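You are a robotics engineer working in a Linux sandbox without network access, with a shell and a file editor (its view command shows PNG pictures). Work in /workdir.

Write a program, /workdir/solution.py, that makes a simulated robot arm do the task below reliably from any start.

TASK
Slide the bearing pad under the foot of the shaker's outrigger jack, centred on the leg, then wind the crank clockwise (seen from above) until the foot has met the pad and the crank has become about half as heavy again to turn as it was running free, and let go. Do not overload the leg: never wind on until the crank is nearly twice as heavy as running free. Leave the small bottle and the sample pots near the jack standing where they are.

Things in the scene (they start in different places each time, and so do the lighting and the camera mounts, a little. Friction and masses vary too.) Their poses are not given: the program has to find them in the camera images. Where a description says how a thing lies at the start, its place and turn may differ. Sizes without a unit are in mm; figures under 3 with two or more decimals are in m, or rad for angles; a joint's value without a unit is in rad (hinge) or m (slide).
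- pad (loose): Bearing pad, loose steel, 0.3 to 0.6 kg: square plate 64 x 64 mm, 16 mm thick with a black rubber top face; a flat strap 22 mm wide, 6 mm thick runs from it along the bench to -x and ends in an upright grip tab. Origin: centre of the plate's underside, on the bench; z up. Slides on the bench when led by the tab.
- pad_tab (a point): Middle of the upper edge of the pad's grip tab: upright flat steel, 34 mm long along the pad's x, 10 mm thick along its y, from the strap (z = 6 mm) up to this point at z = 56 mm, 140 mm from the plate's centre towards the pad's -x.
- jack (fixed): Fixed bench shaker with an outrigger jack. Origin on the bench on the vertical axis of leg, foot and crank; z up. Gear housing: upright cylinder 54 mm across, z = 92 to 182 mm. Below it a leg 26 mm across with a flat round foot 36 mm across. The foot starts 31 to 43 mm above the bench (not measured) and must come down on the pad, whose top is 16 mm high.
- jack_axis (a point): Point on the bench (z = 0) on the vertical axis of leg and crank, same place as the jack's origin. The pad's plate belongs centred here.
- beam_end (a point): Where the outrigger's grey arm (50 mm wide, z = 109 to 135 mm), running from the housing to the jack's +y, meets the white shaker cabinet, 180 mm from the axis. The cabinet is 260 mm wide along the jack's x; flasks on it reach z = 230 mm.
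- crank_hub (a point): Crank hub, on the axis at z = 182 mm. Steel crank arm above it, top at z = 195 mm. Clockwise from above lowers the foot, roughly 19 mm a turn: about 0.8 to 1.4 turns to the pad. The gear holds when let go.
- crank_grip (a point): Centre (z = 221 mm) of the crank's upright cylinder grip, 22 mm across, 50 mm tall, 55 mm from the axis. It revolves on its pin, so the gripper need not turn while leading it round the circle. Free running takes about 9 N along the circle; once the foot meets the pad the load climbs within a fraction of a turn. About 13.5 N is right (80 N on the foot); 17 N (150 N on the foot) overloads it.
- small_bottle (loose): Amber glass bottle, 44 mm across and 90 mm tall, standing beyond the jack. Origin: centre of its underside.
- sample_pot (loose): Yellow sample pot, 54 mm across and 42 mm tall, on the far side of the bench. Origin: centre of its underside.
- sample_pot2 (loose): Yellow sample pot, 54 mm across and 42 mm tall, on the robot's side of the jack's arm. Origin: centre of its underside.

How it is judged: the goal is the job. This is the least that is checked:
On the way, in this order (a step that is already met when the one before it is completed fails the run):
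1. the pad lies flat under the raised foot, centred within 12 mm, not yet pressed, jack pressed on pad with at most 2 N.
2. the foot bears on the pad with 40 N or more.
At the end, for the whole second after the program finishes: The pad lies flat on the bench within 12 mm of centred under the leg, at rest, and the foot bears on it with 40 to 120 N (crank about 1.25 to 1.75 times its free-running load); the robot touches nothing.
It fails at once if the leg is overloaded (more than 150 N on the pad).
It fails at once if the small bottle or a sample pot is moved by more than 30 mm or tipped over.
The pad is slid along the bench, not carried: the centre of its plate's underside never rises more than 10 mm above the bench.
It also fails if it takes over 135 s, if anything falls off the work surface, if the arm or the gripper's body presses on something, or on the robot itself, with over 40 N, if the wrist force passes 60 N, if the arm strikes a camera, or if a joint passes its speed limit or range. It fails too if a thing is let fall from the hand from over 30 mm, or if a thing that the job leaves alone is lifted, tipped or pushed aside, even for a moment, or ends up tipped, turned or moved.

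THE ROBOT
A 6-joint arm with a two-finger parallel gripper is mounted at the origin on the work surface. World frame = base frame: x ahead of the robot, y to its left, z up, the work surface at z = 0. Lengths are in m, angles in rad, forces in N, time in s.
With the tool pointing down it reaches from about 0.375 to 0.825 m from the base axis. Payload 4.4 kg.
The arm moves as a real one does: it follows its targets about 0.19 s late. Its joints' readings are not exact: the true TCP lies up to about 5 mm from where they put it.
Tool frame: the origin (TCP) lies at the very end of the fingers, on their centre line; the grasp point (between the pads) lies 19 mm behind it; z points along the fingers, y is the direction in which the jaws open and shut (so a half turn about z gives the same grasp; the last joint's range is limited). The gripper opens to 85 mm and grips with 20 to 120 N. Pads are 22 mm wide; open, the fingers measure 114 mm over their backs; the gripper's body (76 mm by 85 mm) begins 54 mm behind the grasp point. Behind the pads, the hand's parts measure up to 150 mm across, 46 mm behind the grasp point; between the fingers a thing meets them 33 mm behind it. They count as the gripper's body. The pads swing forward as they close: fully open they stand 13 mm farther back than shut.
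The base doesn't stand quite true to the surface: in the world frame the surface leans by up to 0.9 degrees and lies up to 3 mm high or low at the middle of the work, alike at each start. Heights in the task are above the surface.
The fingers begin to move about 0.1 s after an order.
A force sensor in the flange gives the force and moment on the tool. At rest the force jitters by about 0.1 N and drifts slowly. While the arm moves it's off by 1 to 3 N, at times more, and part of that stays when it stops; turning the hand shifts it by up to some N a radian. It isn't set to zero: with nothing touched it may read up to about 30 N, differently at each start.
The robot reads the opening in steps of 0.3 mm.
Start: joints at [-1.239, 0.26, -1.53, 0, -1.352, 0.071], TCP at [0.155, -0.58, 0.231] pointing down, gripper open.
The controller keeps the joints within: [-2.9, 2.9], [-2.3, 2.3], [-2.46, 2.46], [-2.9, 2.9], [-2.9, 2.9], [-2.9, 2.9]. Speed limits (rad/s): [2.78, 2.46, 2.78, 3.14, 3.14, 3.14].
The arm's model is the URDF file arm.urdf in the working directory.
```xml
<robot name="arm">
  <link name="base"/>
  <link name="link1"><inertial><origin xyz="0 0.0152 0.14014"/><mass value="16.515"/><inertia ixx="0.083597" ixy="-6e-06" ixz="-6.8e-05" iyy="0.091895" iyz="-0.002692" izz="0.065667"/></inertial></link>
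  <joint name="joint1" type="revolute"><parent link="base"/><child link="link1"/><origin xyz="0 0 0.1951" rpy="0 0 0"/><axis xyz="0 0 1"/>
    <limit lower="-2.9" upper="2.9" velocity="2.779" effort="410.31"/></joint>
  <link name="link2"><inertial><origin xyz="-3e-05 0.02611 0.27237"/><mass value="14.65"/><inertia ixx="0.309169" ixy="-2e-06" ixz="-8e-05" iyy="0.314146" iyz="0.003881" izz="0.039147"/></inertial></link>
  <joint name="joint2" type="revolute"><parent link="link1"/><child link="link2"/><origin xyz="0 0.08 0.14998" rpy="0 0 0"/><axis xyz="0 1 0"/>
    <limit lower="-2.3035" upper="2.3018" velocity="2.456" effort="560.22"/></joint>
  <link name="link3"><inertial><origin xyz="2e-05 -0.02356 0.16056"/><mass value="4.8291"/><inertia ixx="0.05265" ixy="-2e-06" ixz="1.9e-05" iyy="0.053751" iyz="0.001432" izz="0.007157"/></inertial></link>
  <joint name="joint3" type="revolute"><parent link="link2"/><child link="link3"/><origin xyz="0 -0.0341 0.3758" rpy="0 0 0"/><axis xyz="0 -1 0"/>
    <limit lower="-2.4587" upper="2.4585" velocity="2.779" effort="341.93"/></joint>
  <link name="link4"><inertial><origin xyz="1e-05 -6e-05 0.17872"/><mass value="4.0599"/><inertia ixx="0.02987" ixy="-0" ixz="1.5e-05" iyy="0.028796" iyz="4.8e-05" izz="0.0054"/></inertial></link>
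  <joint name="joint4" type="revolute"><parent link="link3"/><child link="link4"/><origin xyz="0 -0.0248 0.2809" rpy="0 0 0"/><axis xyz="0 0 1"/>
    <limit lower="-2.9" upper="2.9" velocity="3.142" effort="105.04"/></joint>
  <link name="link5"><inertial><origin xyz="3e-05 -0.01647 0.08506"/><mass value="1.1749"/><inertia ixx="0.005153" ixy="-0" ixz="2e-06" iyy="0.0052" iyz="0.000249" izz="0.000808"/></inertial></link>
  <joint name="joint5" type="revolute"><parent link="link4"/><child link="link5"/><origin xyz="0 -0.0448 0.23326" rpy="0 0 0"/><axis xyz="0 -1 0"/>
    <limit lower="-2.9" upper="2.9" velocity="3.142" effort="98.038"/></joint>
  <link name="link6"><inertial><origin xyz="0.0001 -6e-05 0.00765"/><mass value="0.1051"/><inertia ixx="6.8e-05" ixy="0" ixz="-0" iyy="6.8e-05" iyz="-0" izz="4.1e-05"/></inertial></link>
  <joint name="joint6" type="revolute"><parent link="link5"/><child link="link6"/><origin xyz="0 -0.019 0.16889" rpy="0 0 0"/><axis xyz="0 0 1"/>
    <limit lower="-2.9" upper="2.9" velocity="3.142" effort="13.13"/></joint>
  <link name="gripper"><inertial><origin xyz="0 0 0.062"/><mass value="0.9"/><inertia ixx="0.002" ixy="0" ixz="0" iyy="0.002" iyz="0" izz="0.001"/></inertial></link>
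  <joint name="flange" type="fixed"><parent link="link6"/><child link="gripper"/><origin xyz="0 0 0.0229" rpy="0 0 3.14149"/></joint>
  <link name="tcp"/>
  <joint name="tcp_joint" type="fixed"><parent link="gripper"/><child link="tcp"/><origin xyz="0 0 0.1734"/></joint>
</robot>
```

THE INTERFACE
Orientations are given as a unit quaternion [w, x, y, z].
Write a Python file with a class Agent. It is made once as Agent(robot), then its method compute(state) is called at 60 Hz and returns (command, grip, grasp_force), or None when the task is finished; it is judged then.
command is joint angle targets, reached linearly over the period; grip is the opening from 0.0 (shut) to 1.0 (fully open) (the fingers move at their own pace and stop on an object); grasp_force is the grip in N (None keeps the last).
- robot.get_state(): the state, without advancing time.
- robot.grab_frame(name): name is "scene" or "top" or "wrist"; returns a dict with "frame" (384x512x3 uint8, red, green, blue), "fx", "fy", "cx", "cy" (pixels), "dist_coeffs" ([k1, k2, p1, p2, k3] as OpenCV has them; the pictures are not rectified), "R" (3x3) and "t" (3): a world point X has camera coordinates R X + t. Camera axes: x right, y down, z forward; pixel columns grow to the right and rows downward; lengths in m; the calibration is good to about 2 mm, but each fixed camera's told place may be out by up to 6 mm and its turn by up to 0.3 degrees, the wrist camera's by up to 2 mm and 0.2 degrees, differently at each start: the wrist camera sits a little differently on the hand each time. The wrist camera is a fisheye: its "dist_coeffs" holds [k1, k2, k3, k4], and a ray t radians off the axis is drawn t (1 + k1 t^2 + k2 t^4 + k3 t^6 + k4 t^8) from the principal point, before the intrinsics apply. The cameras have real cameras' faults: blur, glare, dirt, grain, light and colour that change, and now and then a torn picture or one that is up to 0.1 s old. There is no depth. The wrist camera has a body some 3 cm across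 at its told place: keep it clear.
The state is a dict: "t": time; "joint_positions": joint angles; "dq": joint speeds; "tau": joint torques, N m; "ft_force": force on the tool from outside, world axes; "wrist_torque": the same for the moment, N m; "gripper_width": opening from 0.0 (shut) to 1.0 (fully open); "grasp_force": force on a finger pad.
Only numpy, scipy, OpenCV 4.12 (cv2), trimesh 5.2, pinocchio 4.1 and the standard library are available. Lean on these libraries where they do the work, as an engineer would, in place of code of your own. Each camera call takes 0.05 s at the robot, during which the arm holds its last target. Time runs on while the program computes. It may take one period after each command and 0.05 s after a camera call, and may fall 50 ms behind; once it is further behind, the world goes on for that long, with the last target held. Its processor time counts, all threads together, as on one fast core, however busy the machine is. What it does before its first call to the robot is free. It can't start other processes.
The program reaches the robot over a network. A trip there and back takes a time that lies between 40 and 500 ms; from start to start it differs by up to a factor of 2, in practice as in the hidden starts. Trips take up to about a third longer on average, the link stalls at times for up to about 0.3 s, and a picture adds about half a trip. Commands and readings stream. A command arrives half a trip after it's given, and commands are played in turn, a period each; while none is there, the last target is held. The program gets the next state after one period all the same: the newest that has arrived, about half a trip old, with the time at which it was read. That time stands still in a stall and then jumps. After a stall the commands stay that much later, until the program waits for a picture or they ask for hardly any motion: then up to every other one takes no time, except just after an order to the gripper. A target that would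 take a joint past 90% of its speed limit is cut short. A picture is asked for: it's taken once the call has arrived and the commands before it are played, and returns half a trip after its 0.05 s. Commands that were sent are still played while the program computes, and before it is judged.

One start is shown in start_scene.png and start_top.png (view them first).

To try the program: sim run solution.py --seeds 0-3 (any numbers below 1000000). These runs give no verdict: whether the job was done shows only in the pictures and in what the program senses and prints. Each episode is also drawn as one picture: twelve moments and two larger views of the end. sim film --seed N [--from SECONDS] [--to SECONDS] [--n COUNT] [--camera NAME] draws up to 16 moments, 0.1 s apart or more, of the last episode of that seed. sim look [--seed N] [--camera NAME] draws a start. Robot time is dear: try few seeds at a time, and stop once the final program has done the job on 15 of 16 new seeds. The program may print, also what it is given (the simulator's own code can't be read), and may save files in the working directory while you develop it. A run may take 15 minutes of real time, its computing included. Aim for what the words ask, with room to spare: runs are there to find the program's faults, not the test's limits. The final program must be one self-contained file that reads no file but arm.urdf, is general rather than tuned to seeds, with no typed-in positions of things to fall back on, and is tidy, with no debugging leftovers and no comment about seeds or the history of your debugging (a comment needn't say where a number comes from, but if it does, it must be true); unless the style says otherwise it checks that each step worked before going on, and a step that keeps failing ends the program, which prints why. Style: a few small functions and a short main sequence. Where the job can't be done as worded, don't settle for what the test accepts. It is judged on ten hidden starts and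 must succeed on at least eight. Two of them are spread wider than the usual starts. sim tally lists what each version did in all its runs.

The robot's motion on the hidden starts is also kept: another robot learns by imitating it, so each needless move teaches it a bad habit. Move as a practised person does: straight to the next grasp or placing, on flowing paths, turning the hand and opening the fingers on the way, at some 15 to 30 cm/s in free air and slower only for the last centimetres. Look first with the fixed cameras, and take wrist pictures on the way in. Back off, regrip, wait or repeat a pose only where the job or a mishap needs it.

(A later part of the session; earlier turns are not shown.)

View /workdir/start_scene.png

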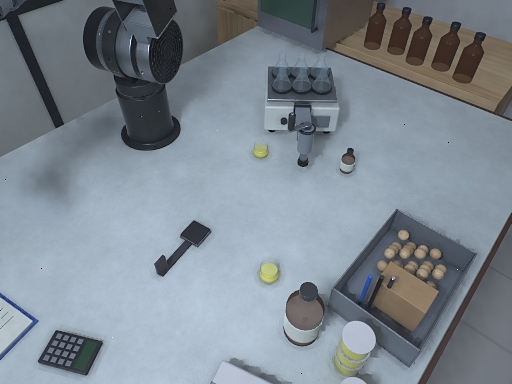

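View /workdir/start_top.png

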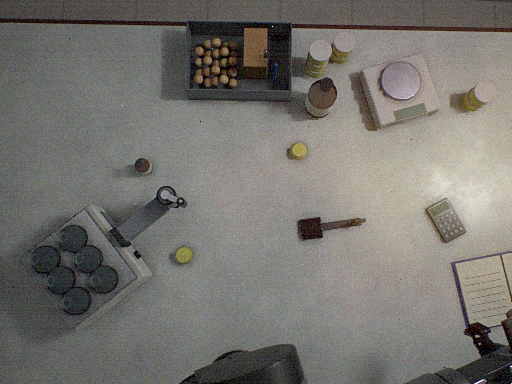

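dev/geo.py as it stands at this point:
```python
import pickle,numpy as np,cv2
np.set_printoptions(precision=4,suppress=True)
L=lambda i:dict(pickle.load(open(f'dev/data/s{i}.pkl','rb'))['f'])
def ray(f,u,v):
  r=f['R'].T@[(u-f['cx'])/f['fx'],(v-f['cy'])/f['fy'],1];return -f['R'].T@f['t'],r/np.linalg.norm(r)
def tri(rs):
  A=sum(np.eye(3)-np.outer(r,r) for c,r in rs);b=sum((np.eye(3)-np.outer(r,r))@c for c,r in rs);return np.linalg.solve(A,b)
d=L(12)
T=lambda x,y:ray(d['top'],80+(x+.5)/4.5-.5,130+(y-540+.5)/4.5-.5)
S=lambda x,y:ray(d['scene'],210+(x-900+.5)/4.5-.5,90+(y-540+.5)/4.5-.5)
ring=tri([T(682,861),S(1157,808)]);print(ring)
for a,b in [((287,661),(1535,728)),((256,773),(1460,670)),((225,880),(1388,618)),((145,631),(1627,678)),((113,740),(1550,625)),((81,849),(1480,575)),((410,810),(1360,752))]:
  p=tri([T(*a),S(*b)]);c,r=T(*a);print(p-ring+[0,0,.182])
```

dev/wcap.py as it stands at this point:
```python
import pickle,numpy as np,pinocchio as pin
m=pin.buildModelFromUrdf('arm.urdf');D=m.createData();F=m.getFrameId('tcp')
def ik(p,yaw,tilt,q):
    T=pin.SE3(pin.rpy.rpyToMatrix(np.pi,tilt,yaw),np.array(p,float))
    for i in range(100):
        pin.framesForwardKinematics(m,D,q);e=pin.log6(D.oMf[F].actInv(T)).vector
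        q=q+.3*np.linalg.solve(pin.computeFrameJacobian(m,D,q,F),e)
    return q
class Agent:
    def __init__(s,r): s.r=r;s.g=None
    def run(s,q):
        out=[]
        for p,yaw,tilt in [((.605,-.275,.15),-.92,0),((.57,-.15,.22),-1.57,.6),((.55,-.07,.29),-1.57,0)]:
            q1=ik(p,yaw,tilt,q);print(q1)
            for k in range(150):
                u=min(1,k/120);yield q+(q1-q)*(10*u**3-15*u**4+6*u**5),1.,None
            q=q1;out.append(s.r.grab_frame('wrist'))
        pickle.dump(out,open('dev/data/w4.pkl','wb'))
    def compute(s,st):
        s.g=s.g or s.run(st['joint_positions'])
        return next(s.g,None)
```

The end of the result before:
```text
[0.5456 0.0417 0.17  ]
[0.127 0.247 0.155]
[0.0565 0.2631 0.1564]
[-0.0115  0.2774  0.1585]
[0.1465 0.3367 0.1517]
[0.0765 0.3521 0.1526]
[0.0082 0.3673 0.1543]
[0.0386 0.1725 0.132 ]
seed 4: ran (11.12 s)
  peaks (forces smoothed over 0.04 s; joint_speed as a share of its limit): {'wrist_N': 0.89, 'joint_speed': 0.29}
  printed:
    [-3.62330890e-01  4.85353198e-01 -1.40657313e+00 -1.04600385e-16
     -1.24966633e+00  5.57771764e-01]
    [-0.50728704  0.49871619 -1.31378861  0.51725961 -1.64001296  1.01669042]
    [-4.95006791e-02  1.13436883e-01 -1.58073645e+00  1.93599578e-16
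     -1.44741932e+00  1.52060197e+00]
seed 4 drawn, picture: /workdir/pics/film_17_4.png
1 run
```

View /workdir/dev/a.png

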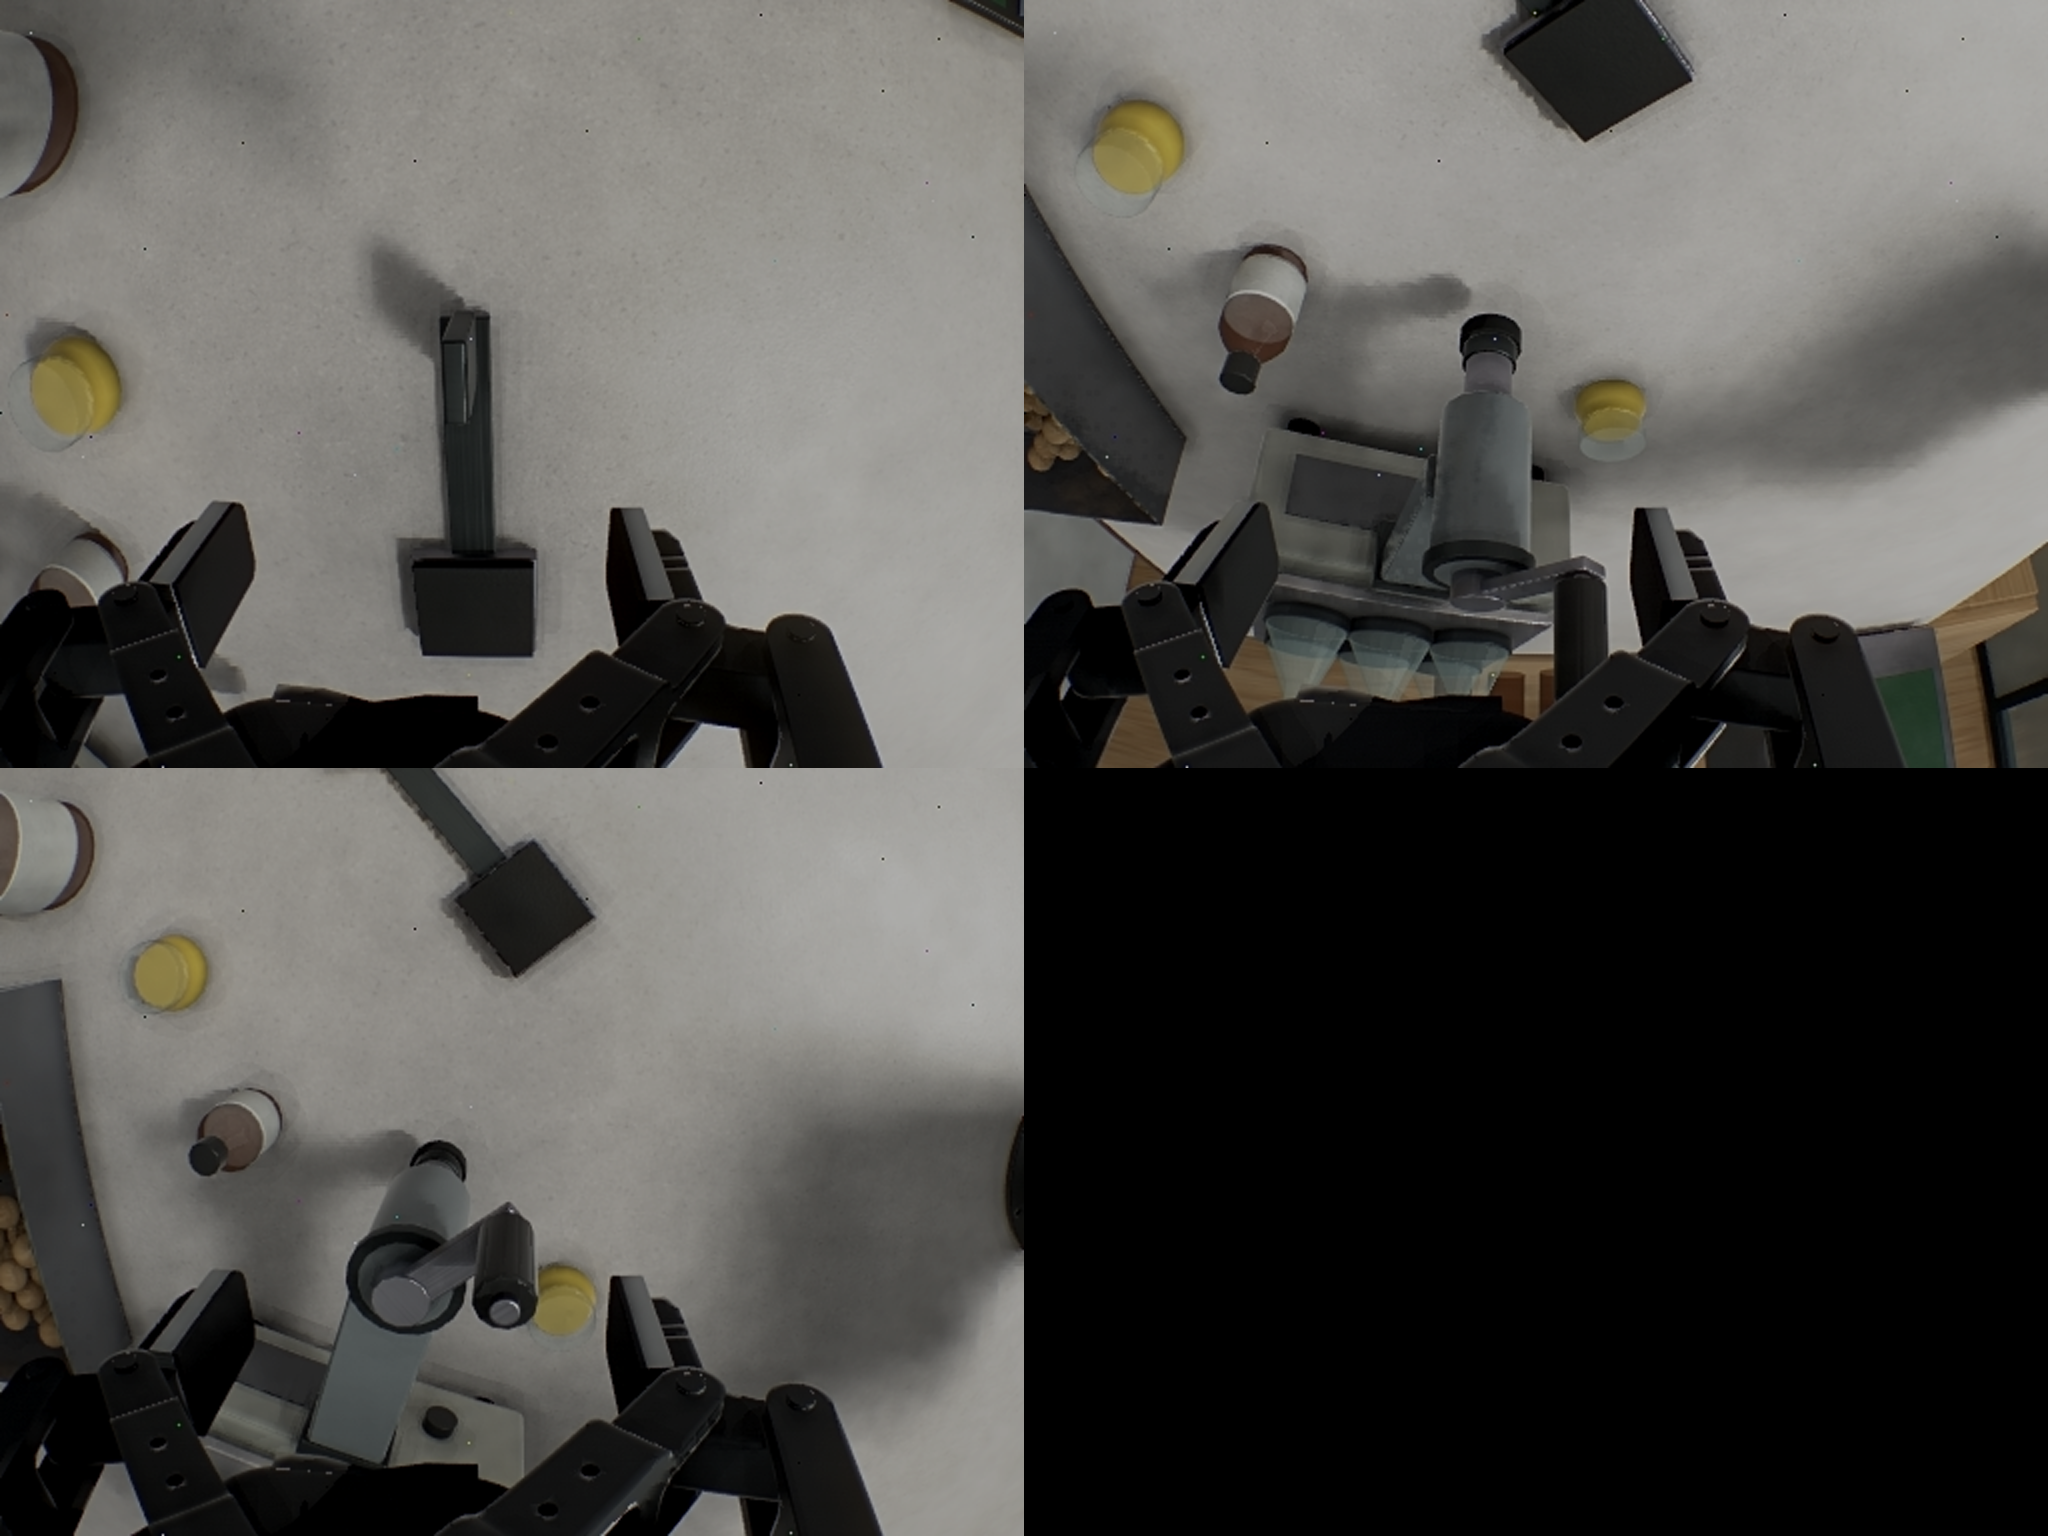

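```bash
cd /workdir; cat > dev/vision.py <<'E'
from collections import namedtuple

import cv2
import numpy as np
import pinocchio as pin
from scipy import ndimage
from scipy.optimize import least_squares


class Failure(Exception):
    """A step did not work; the message says why."""


def heading(angle):
    return np.stack([np.cos(angle), np.sin(angle)], axis=-1)


def wrap(angle):
    return (angle + np.pi) % (2 * np.pi) - np.pi


# ---------------------------------------------------------------- model of the scene

# The scene is one vector: bench height and slopes; x, y, yaw of pad and jack; crank angle; foot height.
BENCH, PAD, JACK, CRANK, FOOT = slice(0, 3), slice(3, 6), slice(6, 9), 9, 10
CRANK_RADIUS, TAB_REACH = 0.055, 0.140
WORK_MIDDLE = np.array([0.6, 0.0])
BLACK, GREY, STEEL, WHITE = 0.0, 2.0, 2.5, 3.0

Part = namedtuple("Part", "round low high tone")


def box(x, y, z, tone):
    return Part(False, *np.transpose([x, y, z]) / 1000, tone)


def cylinder(x, radius, z, tone):
    return box((x - radius, x + radius), (-radius, radius), z, tone)._replace(round=True)


BODIES = {
    "pad": [box((-32, 32), (-32, 32), (0, 16), BLACK), box((-157, -32), (-11, 11), (0, 6), BLACK),
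            box((-157, -123), (-5, 5), (6, 56), BLACK)],
    "jack": [cylinder(0, 27, (92, 174), GREY), cylinder(0, 28, (174, 182), BLACK),
             cylinder(0, 22, (182, 182.2), GREY), box((-25, 25), (20, 168), (109, 135), GREY),
             box((-31, 31), (168, 182), (103, 141), BLACK), box((-130, 130), (182, 430), (12, 130), WHITE)],
    "crank": [cylinder(0, 13, (182, 196), STEEL), box((0, 62), (-9, 9), (189, 195), STEEL),
              cylinder(55, 11, (196, 246), BLACK)],
    "leg": [cylinder(0, 18, (0, 10), BLACK), cylinder(0, 15, (10, 24), BLACK), cylinder(0, 13, (24, 90), GREY)],
}
FLASKS = np.array([(x, y) for x in (-0.071, 0.0, 0.071) for y in (0.269, 0.360)])
FLASK_RADIUS, FLASK_HEIGHT = 0.036, 0.155


def on_bench(scene, xy, height=0.0):
    """World point at a height above the bench, along the bench's normal."""
    level, slope = scene[0], scene[1:3]
    return np.append(xy - height * slope, level + slope @ (xy - WORK_MIDDLE) + height)


def body_poses(scene):
    lean = pin.exp3(np.array([scene[2], -scene[1], 0.0]))

    def pose(x, y, yaw, height=0.0):
        return lean @ pin.rpy.rpyToMatrix(0.0, 0.0, yaw), on_bench(scene, np.array([x, y]), height)

    return {"pad": pose(*scene[PAD]), "jack": pose(*scene[JACK]),
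            "crank": pose(*scene[JACK][:2], scene[CRANK]), "leg": pose(*scene[JACK], scene[FOOT])}


def outline(part, eye, step):
    """Points and tangents along a part's edges, and along a cylinder's contour as seen from the eye."""
    low, high = part.low, part.high
    points, tangents = [], []
    if part.round:
        centre, radius = (low + high)[:2] / 2, (high - low)[0] / 2
        angles = np.linspace(0, 2 * np.pi, int(2 * np.pi * radius / step), endpoint=False)
        for z in (low[2], high[2]):
            points.append(np.insert(centre + radius * heading(angles), 2, z, axis=1))
            tangents.append(np.insert(heading(angles + np.pi / 2), 2, 0, axis=1))
        dx, dy = eye[:2] - centre
        spread = np.arccos(min(1.0, radius / np.hypot(dx, dy)))
        corners = centre + radius * heading(np.arctan2(dy, dx) + np.array([spread, -spread]))
        lines = []
    else:
        corners = [(low[0], low[1]), (high[0], low[1]), (high[0], high[1]), (low[0], high[1])]
        lines = [((*corners[i - 1], z), (*corners[i], z)) for i in range(4) for z in (low[2], high[2])]
    lines += [((*corner, low[2]), (*corner, high[2])) for corner in corners]
    for a, b in np.array(lines):
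        count = int(np.linalg.norm(b - a) / step)
        points.append(a + np.outer((np.arange(count) + 0.5) / max(count, 1), b - a))
        tangents.append(np.tile(b - a, (count, 1)))
    return np.vstack(points), np.vstack(tangents)


def cast(poses, eye, targets):
    """Number and tone of the first part that each ray from the eye meets (-1, white for the bench)."""
    nearest = np.full(len(targets), np.inf)
    number, tone = np.full(len(targets), -1), np.full(len(targets), WHITE)
    for i, (name, part) in enumerate(PARTS):
        rotation, origin = poses[name]
        start, ray = (eye - origin) @ rotation, (targets - eye) @ rotation + 1e-12
        a, b = (part.low - start) / ray, (part.high - start) / ray
        enter, leave = np.minimum(a, b).max(axis=1), np.maximum(a, b).min(axis=1)
        if part.round:
            offset, flat = start[:2] - (part.low + part.high)[:2] / 2, ray[:, :2]
            square = (flat ** 2).sum(axis=1)
            middle = -flat @ offset / square
            half = np.sqrt(np.maximum(0, middle ** 2 - (offset @ offset - part.high[1] ** 2) / square))
            enter, leave = np.maximum(enter, middle - half), np.minimum(leave, middle + half)
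        hit = (enter < leave) & (enter < nearest)
        nearest[hit], number[hit], tone[hit] = enter[hit], i, part.tone
    return number, tone


PARTS = [(name, part) for name, parts in BODIES.items() for part in parts]

# ---------------------------------------------------------------- pictures

CELL, MAP_CORNER, MAP_SIZE = 0.003, np.array([0.15, -0.55]), (280, 430)
HAND_IN_PICTURE = np.array([(0, 290), (55, 286), (106, 245), (126, 245), (134, 288), (112, 335), (116, 346), (136, 337),
                            (256, 343), (299, 316), (300, 249), (328, 249), (367, 300), (425, 305), (448, 383), (0, 383)])


def gradient(image, blur=0.8):
    smooth = cv2.GaussianBlur(image, (0, 0), blur)
    return np.dstack([cv2.Scharr(smooth, -1, 1, 0), cv2.Scharr(smooth, -1, 0, 1)]) / 32


def saturate(slopes, knee):
    """Edge directions, of length near 1 for any edge well above the knee."""
    return slopes / (np.linalg.norm(slopes, axis=-1, keepdims=True) + knee)


def sample(image, pixels):
    return cv2.remap(image, pixels.astype(np.float32), None, cv2.INTER_LINEAR)


class View:
    """A picture with its calibration, and the model edges last found in it."""

    def __init__(self, shot):
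        self.R, self.t = np.array(shot["R"]), np.array(shot["t"])
        self.K = np.array([[shot["fx"], 0, shot["cx"]], [0, shot["fy"], shot["cy"]], [0, 0, 1.0]])
        self.distortion = np.array(shot["dist_coeffs"], float)
        self.on_wrist = len(self.distortion) == 4
        self.eye = -self.R.T @ self.t
        self.doubt = np.repeat([0.002, 0.001] if self.on_wrist else [0.004, 0.005], 3)
        self.error = np.zeros(6)
        self.rgb = shot["frame"].astype(np.float32)
        grey = cv2.cvtColor(self.rgb, cv2.COLOR_RGB2GRAY)
        self.log = np.log(grey + 10)
        self.slopes = gradient(grey)
        self.edges = saturate(gradient(self.log), 0.08)
        self.clear = np.zeros_like(grey)
        self.clear[4:-4, 4:-4] = 1
        if self.on_wrist:
            cv2.fillPoly(self.clear, [HAND_IN_PICTURE.astype(np.int32)], 0)
        self.matches = {}

    def project(self, points, error=None):
        turn, shift = ((self.error if error is None else error) * self.doubt).reshape(2, 3)
        project = cv2.fisheye.projectPoints if self.on_wrist else cv2.projectPoints
        return project((points @ self.R.T + self.t)[:, None], turn, shift, self.K, self.distortion)[0][:, 0]

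    def plan(self, image, height):
        """The picture as a map of the level plane at a height: columns along x, rows along y."""
        to_camera = np.column_stack([CELL * self.R[:, :2], self.R @ np.append(MAP_CORNER, height) + self.t])
        maps = cv2.initUndistortRectifyMap(self.K, self.distortion, np.linalg.inv(to_camera), np.eye(3),
                                           MAP_SIZE, cv2.CV_32FC1)
        return cv2.remap(image, *maps, cv2.INTER_LINEAR, borderMode=cv2.BORDER_REPLICATE)


# ---------------------------------------------------------------- coarse search

def peaks(score, count):
    """Places and values of a map's highest local maxima."""
    rows, columns = np.nonzero(score == ndimage.maximum_filter(score, 9))
    best = np.argsort(-score[rows, columns])[:count]
    return MAP_CORNER + CELL * np.column_stack([columns, rows])[best], score[rows, columns][best]


def dark_discs(plan, radius, knee):
    """Map of how fully a dark disc's rim shows around each place, up to 1."""
    edges = saturate(gradient(plan), knee)
    reach = int(radius / CELL) + 3
    y, x = np.mgrid[-reach:reach + 1, -reach:reach + 1]
    distance = np.hypot(x, y) + 1e-9
    rim = np.exp(-(distance - radius / CELL) ** 2)
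    return sum(cv2.filter2D(edges[..., i], -1, rim * axis / distance / rim.sum()) for i, axis in enumerate((x, y)))


def find_jack(top):
    """x, y and yaw of the jack: the housing's dark rim that has the six flasks beside it."""
    axes, rims = peaks(dark_discs(top.plan(top.log, 0.18), 0.028, 0.03), 30)
    flasks = cv2.dilate(dark_discs(top.plan(top.log, FLASK_HEIGHT), FLASK_RADIUS, 0.03), np.ones((3, 3)))
    yaws = np.radians(np.arange(360))
    score = 0.5 * rims[:, None]
    for x, y in FLASKS:
        places = axes[:, None] + x * heading(yaws) + y * heading(yaws + np.pi / 2)
        score = score + sample(flasks, (places - MAP_CORNER) / CELL) / len(FLASKS)
    i, j = np.unravel_index(score.argmax(), score.shape)
    return np.append(axes[i], wrap(yaws[j]))


def find_pad(views):
    """x, y and yaw of the pad: the dark outline of plate and strap, at bench level in all views."""
    directions = heading(np.arange(24) * np.pi / 12).astype(np.float32)
    edges = [saturate(gradient(view.plan(view.log, 0.008)), 0.1) for view in views]
    margin = 60
    facing = [np.pad(sum(cv2.dilate(e @ d, np.ones((3, 3))) for e in edges), margin) for d in directions]
    marks = [(x, 0.012 * side, 6 * side) for x in np.linspace(-0.15, -0.045, 6) for side in (-1, 1)]
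    marks += [(x, 0.033 * side, 6 * side) for x in (-0.022, 0, 0.022) for side in (-1, 1)]
    marks += [(0.033, y, 0) for y in (-0.022, 0, 0.022)] + [(-0.033, -0.023, 12), (-0.033, 0.023, 12)]
    found = []
    for yaw in np.radians(np.arange(0, 360, 4)):
        score = np.zeros(MAP_SIZE[::-1], np.float32)
        for x, y, normal in marks:
            u, v = margin + np.rint((x * heading(yaw) + y * heading(yaw + np.pi / 2)) / CELL).astype(int)
            score += facing[round(normal + yaw * 12 / np.pi) % 24][v:v + MAP_SIZE[1], u:u + MAP_SIZE[0]]
        _, value, _, cell = cv2.minMaxLoc(score)
        found.append((value, *(MAP_CORNER + CELL * np.array(cell)), wrap(yaw)))
    return np.array(max(found)[1:])


def find_crank(scene, views):
    """The crank angle at which the black grip's place is darkest in all views."""
    angles = np.radians(np.arange(0, 360, 4))
    feet = np.array([on_bench(scene, xy, 0.221) for xy in scene[JACK][:2] + CRANK_RADIUS * heading(angles)])
    around = heading(np.arange(8) * np.pi / 4)
    score = 0
    for view in views:
        def shade(radius, heights):
            offsets = np.array([(*xy, z) for xy in radius * around for z in heights])
            pixels = view.project((feet[:, None] + offsets).reshape(-1, 3))
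            return sample(view.log, pixels.reshape(len(angles), -1, 2)).mean(axis=1)
        score = score + 0.5 * shade(0.018, (-0.02, 0, 0.02)) - shade(0.007, (-0.018, -0.006, 0.006, 0.018))
    return wrap(angles[score.argmax()])


# ---------------------------------------------------------------- fine fit

Match = namedtuple("Match", "points normals pixels expected")


def visible_edges(poses, view, name):
    """A body's visible edges with contrast: body points, their pixels, and normals from dark to light."""
    rotation, origin = poses[name]
    step = 0.003 if view.on_wrist else 0.006
    pieces = [(i, *outline(part, (view.eye - origin) @ rotation, step))
              for i, (body, part) in enumerate(PARTS) if body == name]
    owner = np.concatenate([np.full(len(p), i) for i, p, _ in pieces])
    points = np.vstack([p for _, p, _ in pieces])
    tangents = np.vstack([t for _, _, t in pieces]) @ rotation.T
    world = points @ rotation.T + origin
    across = np.cross(tangents, world - view.eye)
    across *= 0.0003 / np.linalg.norm(across, axis=1, keepdims=True)
    reaches = np.array([1, -1, step / 0.0005, -step / 0.0005])[:, None, None]
    number, tone = (a.reshape(4, -1) for a in cast(poses, view.eye, (world + reaches * across).reshape(-1, 3)))
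    pixels = view.project(world)
    normals = (view.project(world + 1e-4 * tangents) - pixels)[:, ::-1] * [1, -1]
    normals /= np.linalg.norm(normals, axis=1, keepdims=True)
    normals *= np.sign((normals * (view.project(world + across) - pixels)).sum(axis=1) * (tone[0] - tone[1]))[:, None]
    keep = (number[:2] == owner).any(axis=0) & (abs(tone[0] - tone[1]) >= 1) & (abs(tone[:2] - tone[2:]) < 1).all(axis=0)
    keep &= sample(view.clear, pixels[None])[0] > 0.99
    return points[keep], pixels[keep], normals[keep]


def match_edges(scene, view, names, reach):
    """Shift each body's outline by up to `reach` pixels onto the picture, then find each edge across it."""
    poses = body_poses(scene)
    view.matches = {}
    shifts = np.mgrid[-reach:reach + 1, -reach:reach + 1].reshape(2, -1).T
    along = np.linspace(-2.5, 2.5, 21)
    for name in names:
        points, pixels, normals = visible_edges(poses, view, name)
        if len(points) < 8:
            continue
        agreement = np.einsum("sij,ij->s", sample(view.edges, pixels + shifts[:, None]), normals)
        pixels = pixels + shifts[agreement.argmax()]
        profile = np.einsum("isj,ij->is", sample(view.slopes, pixels[:, None] + along[:, None] * normals[:, None]), normals)
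        top = profile.max(axis=1, keepdims=True)
        weight = np.maximum(profile - 0.7 * top, 1e-9)
        good = (top[:, 0] > 2) & (np.maximum(profile[:, 0], profile[:, -1]) < 0.9 * top[:, 0])
        pixels += normals * (weight @ along / weight.sum(axis=1))[:, None]
        if good.any():
            view.matches[name] = Match(points[good], normals[good], pixels[good], len(points))


def misfit(poses, view, names, error=None):
    """Distances in pixels from the named bodies' edges to those found in the picture."""
    found = [(poses[name], view.matches[name]) for name in names if name in view.matches]
    if not found:
        return np.zeros(0)
    pixels = view.project(np.vstack([m.points @ rotation.T + origin for (rotation, origin), m in found]), error)
    return ((pixels - np.vstack([m.pixels for _, m in found])) * np.vstack([m.normals for _, m in found])).sum(axis=1)


def adjust(scene, views):
    """Fit the scene and each camera's small mounting error to the matched edges."""
    prior = np.append(np.zeros(3), scene[3:])
    doubt = np.array([0.004, 0.01, 0.01, 0.02, 0.02, 0.2, 0.02, 0.02, 0.2, 0.3, 0.005])

    def residuals(x):
        poses, errors = body_poses(x), x[len(scene):].reshape(-1, 6)
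        edges = np.concatenate([misfit(poses, view, BODIES, error) for view, error in zip(views, errors)])
        robust = np.sign(edges) * np.sqrt(0.5 * np.log1p((edges / 0.5) ** 2))
        return np.concatenate([robust, (x[:len(scene)] - prior) / doubt, errors.ravel()])

    start = np.concatenate([scene] + [view.error for view in views])
    x = least_squares(residuals, start, x_scale="jac", method="lm", ftol=3e-3).x
    for view, error in zip(views, x[len(scene):].reshape(-1, 6)):
        view.error = error
    return x[:len(scene)]


def refine(scene, views, names, reaches, settled=()):
    for reach in reaches:
        for view in views:
            match_edges(scene, view, names, reach)
        scene = adjust(scene, [*views, *settled])
    return scene


def support(scene, view, name):
    """Share of a body's expected edges that the picture confirms."""
    close = abs(misfit(body_poses(scene), view, [name])) < 1
    return close.sum() / view.matches[name].expected if name in view.matches else 0.0


def survey(views):
    scene = np.concatenate([np.zeros(3), find_pad(views), find_jack(views[0]), [0.0, 0.037]])
    scene[CRANK] = find_crank(scene, views)
    scene = refine(scene, views, ["pad", "jack"], [6])
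    scene[CRANK] = find_crank(scene, views)
    return refine(scene, views, BODIES, [2, 0])
E
cat > dev/tv.py <<'E'
import sys,pickle,time;sys.path.insert(0,'dev')
from vision import *
np.set_printoptions(precision=4,suppress=True,linewidth=200)
cv2.setNumThreads(1)
L=lambda i:dict(pickle.load(open(f'dev/data/s{i}.pkl','rb'))['f'])
def draw(scene,v,k=4,size=(110,160),c=None):
    im=cv2.resize(v.rgb[:,:,::-1].astype(np.uint8),None,fx=k,fy=k,interpolation=cv2.INTER_CUBIC)
    P=body_poses(scene);al=[]
    for n in BODIES:
        _,px,_=visible_edges(P,v,n);al+=list(px)
        for p in px: cv2.circle(im,tuple(np.rint((p+.5)*k-.5).astype(int)),1,(0,0,255),-1)
    if size is None: return im
    c=(np.min(al,0)+np.max(al,0))/2*k if c is None else np.array(c)*k
    return cv2.getRectSubPix(im,(size[1]*k,size[0]*k),(float(c[0]),float(c[1])))
if __name__=='__main__':
  ims=[]
  for i in range(16):
    d=L(i);t=time.process_time();V=[View(d['top']),View(d['scene'])];s=survey(V)
    print(i,round(time.process_time()-t,2),s,np.round([support(s,v,n) for v in V for n in BODIES],2))
    ims.append(np.vstack([draw(s,v,2,(125,250)) for v in V]))
    if i==4:
        W=[View(f) for f in pickle.load(open('dev/data/w4.pkl','rb'))]
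        s=refine(s,W,BODIES,[14,2,0],V);print(s,[v.error for v in W+V],np.round([support(s,v,n) for v in W for n in BODIES],2))
        cv2.imwrite('dev/b.png',np.hstack([draw(s,w,5,(200,130),c) for w,c in zip(W,[(235,240),(245,245),(205,260)])]))
  cv2.imwrite('dev/a.png',np.vstack([np.hstack(ims[r*4:r*4+4]) for r in range(4)]))
E
OMP_NUM_THREADS=1 OPENBLAS_NUM_THREADS=1 python dev/tv.py
```

View /workdir/dev/a.png

View /workdir/dev/b.png

```text
0 0.35 [-0.0031  0.0082  0.0079  0.5347 -0.0637  2.193   0.5625 -0.0479 -0.3763  2.9431  0.0346] [0.98 0.65 0.   0.   0.81 0.53 0.77 0.27]
1 0.35 [-0.0062 -0.004   0.0258  0.5111 -0.0416  2.2142  0.621   0.125   0.2448 -0.6746  0.0292] [0.99 0.68 0.83 0.   0.76 0.24 0.89 0.96]
2 0.33 [-0.007   0.0002 -0.0064  0.5018 -0.3154  1.1528  0.5906  0.0237 -0.3277 -2.4375  0.0359] [0.98 0.75 0.74 0.   0.93 0.67 0.87 0.95]
3 0.32 [-0.0049 -0.0036 -0.0099  0.4856 -0.2367  1.9998  0.579   0.0251  0.1287  0.0204  0.0425] [0.94 0.73 0.72 0.   0.92 0.47 0.79 1.  ]
4 0.32 [-0.0056 -0.0053 -0.0008  0.5158 -0.16    2.2331  0.5683  0.0042 -0.3806 -2.5066  0.033 ] [0.91 0.56 0.9  0.   0.99 0.74 1.   1.  ]
[-0.0059  0.0003 -0.0034  0.5213 -0.165   2.2302  0.5749  0.0005 -0.3708 -2.5126  0.0317] [array([-0.847 ,  1.4125,  0.4456,  1.1864,  1.4982,  0.2467]), array([-1.817 ,  0.8156, -3.7542, -1.3398,  2.2164, -0.4492]), array([ 2.1956, -0.3332,  3.0085, -0.7609, -2.1175,  1.3546]), array([-0.3584, -0.5398,  0.9643,  1.3469, -0.0644,  2.1834]), array([ 0.2765, -0.7658, -0.6767, -0.1681, -1.0227,  2.7032])] [0.7  0.   0.   0.   0.62 0.42 0.71 0.98 0.54 0.47 0.72 0.96]
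5 0.33 [-0.0063 -0.0093  0.0065  0.4238 -0.199   1.2376  0.5559  0.051  -0.0692  0.0172  0.0404] [0.99 0.61 0.94 0.   0.95 0.41 0.76 1.  ]
6 0.31 [-0.0056 -0.0046 -0.004   0.4785 -0.1696  1.9349  0.586  -0.0464 -0.1308  2.5002  0.0286] [0.98 0.57 0.81 0.   0.97 0.68 0.97 1.  ]
7 0.34 [-0.007  -0.0058 -0.0071  0.4743 -0.1566  1.7397  0.5681  0.1945 -0.0259 -0.9373  0.0384] [0.95 0.68 0.97 0.   0.94 0.52 0.75 1.  ]
8 0.31 [-0.0073 -0.002  -0.0037  0.5326 -0.252   1.026   0.4939  0.0899  0.1976 -2.9937  0.03  ] [0.99 0.66 0.9  0.   0.91 0.58 0.9  1.  ]
9 0.32 [-0.0049 -0.0042  0.0008  0.6829 -0.0966  1.5106  0.6772 -0.0597 -0.02   -2.3002  0.0364] [0.98 0.66 0.11 0.   0.81 0.52 0.64 1.  ]
10 0.32 [-0.0044  0.0006 -0.0032  0.4559 -0.051   1.83    0.5806 -0.0192 -0.2641 -2.0476  0.0395] [0.98 0.68 1.   0.   0.66 0.63 0.91 0.91]
11 0.3 [-0.0097 -0.0102 -0.0022  0.5169 -0.1327  1.9471  0.4115 -0.0034 -0.4201 -0.7166  0.0407] [0.98 0.75 0.88 0.   1.   0.77 0.62 0.96]
12 0.26 [-0.0061  0.0005 -0.0054  0.6297 -0.0731  1.9017  0.5429  0.0443 -0.2228 -1.3249  0.04  ] [0.92 0.68 0.93 0.   0.87 0.68 0.86 1.  ]
13 0.31 [-0.0065 -0.005  -0.0023  0.6007 -0.1221  2.1065  0.6137 -0.0016 -0.2383 -0.269   0.0417] [0.99 0.64 0.97 0.   0.94 0.49 0.69 1.  ]
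14 0.29 [-0.0039 -0.0027 -0.0066  0.5596 -0.1751  1.7645  0.505  -0.032   0.2878 -1.9745  0.0351] [0.96 0.74 0.9  0.   0.97 0.73 1.   1.  ]
15 0.3 [-0.0035  0.0041 -0.007   0.4835 -0.0526  2.0204  0.552   0.1682 -0.2644 -2.2299  0.0368] [0.9  0.54 1.   0.   0.99 0.74 0.97 0.91]
```

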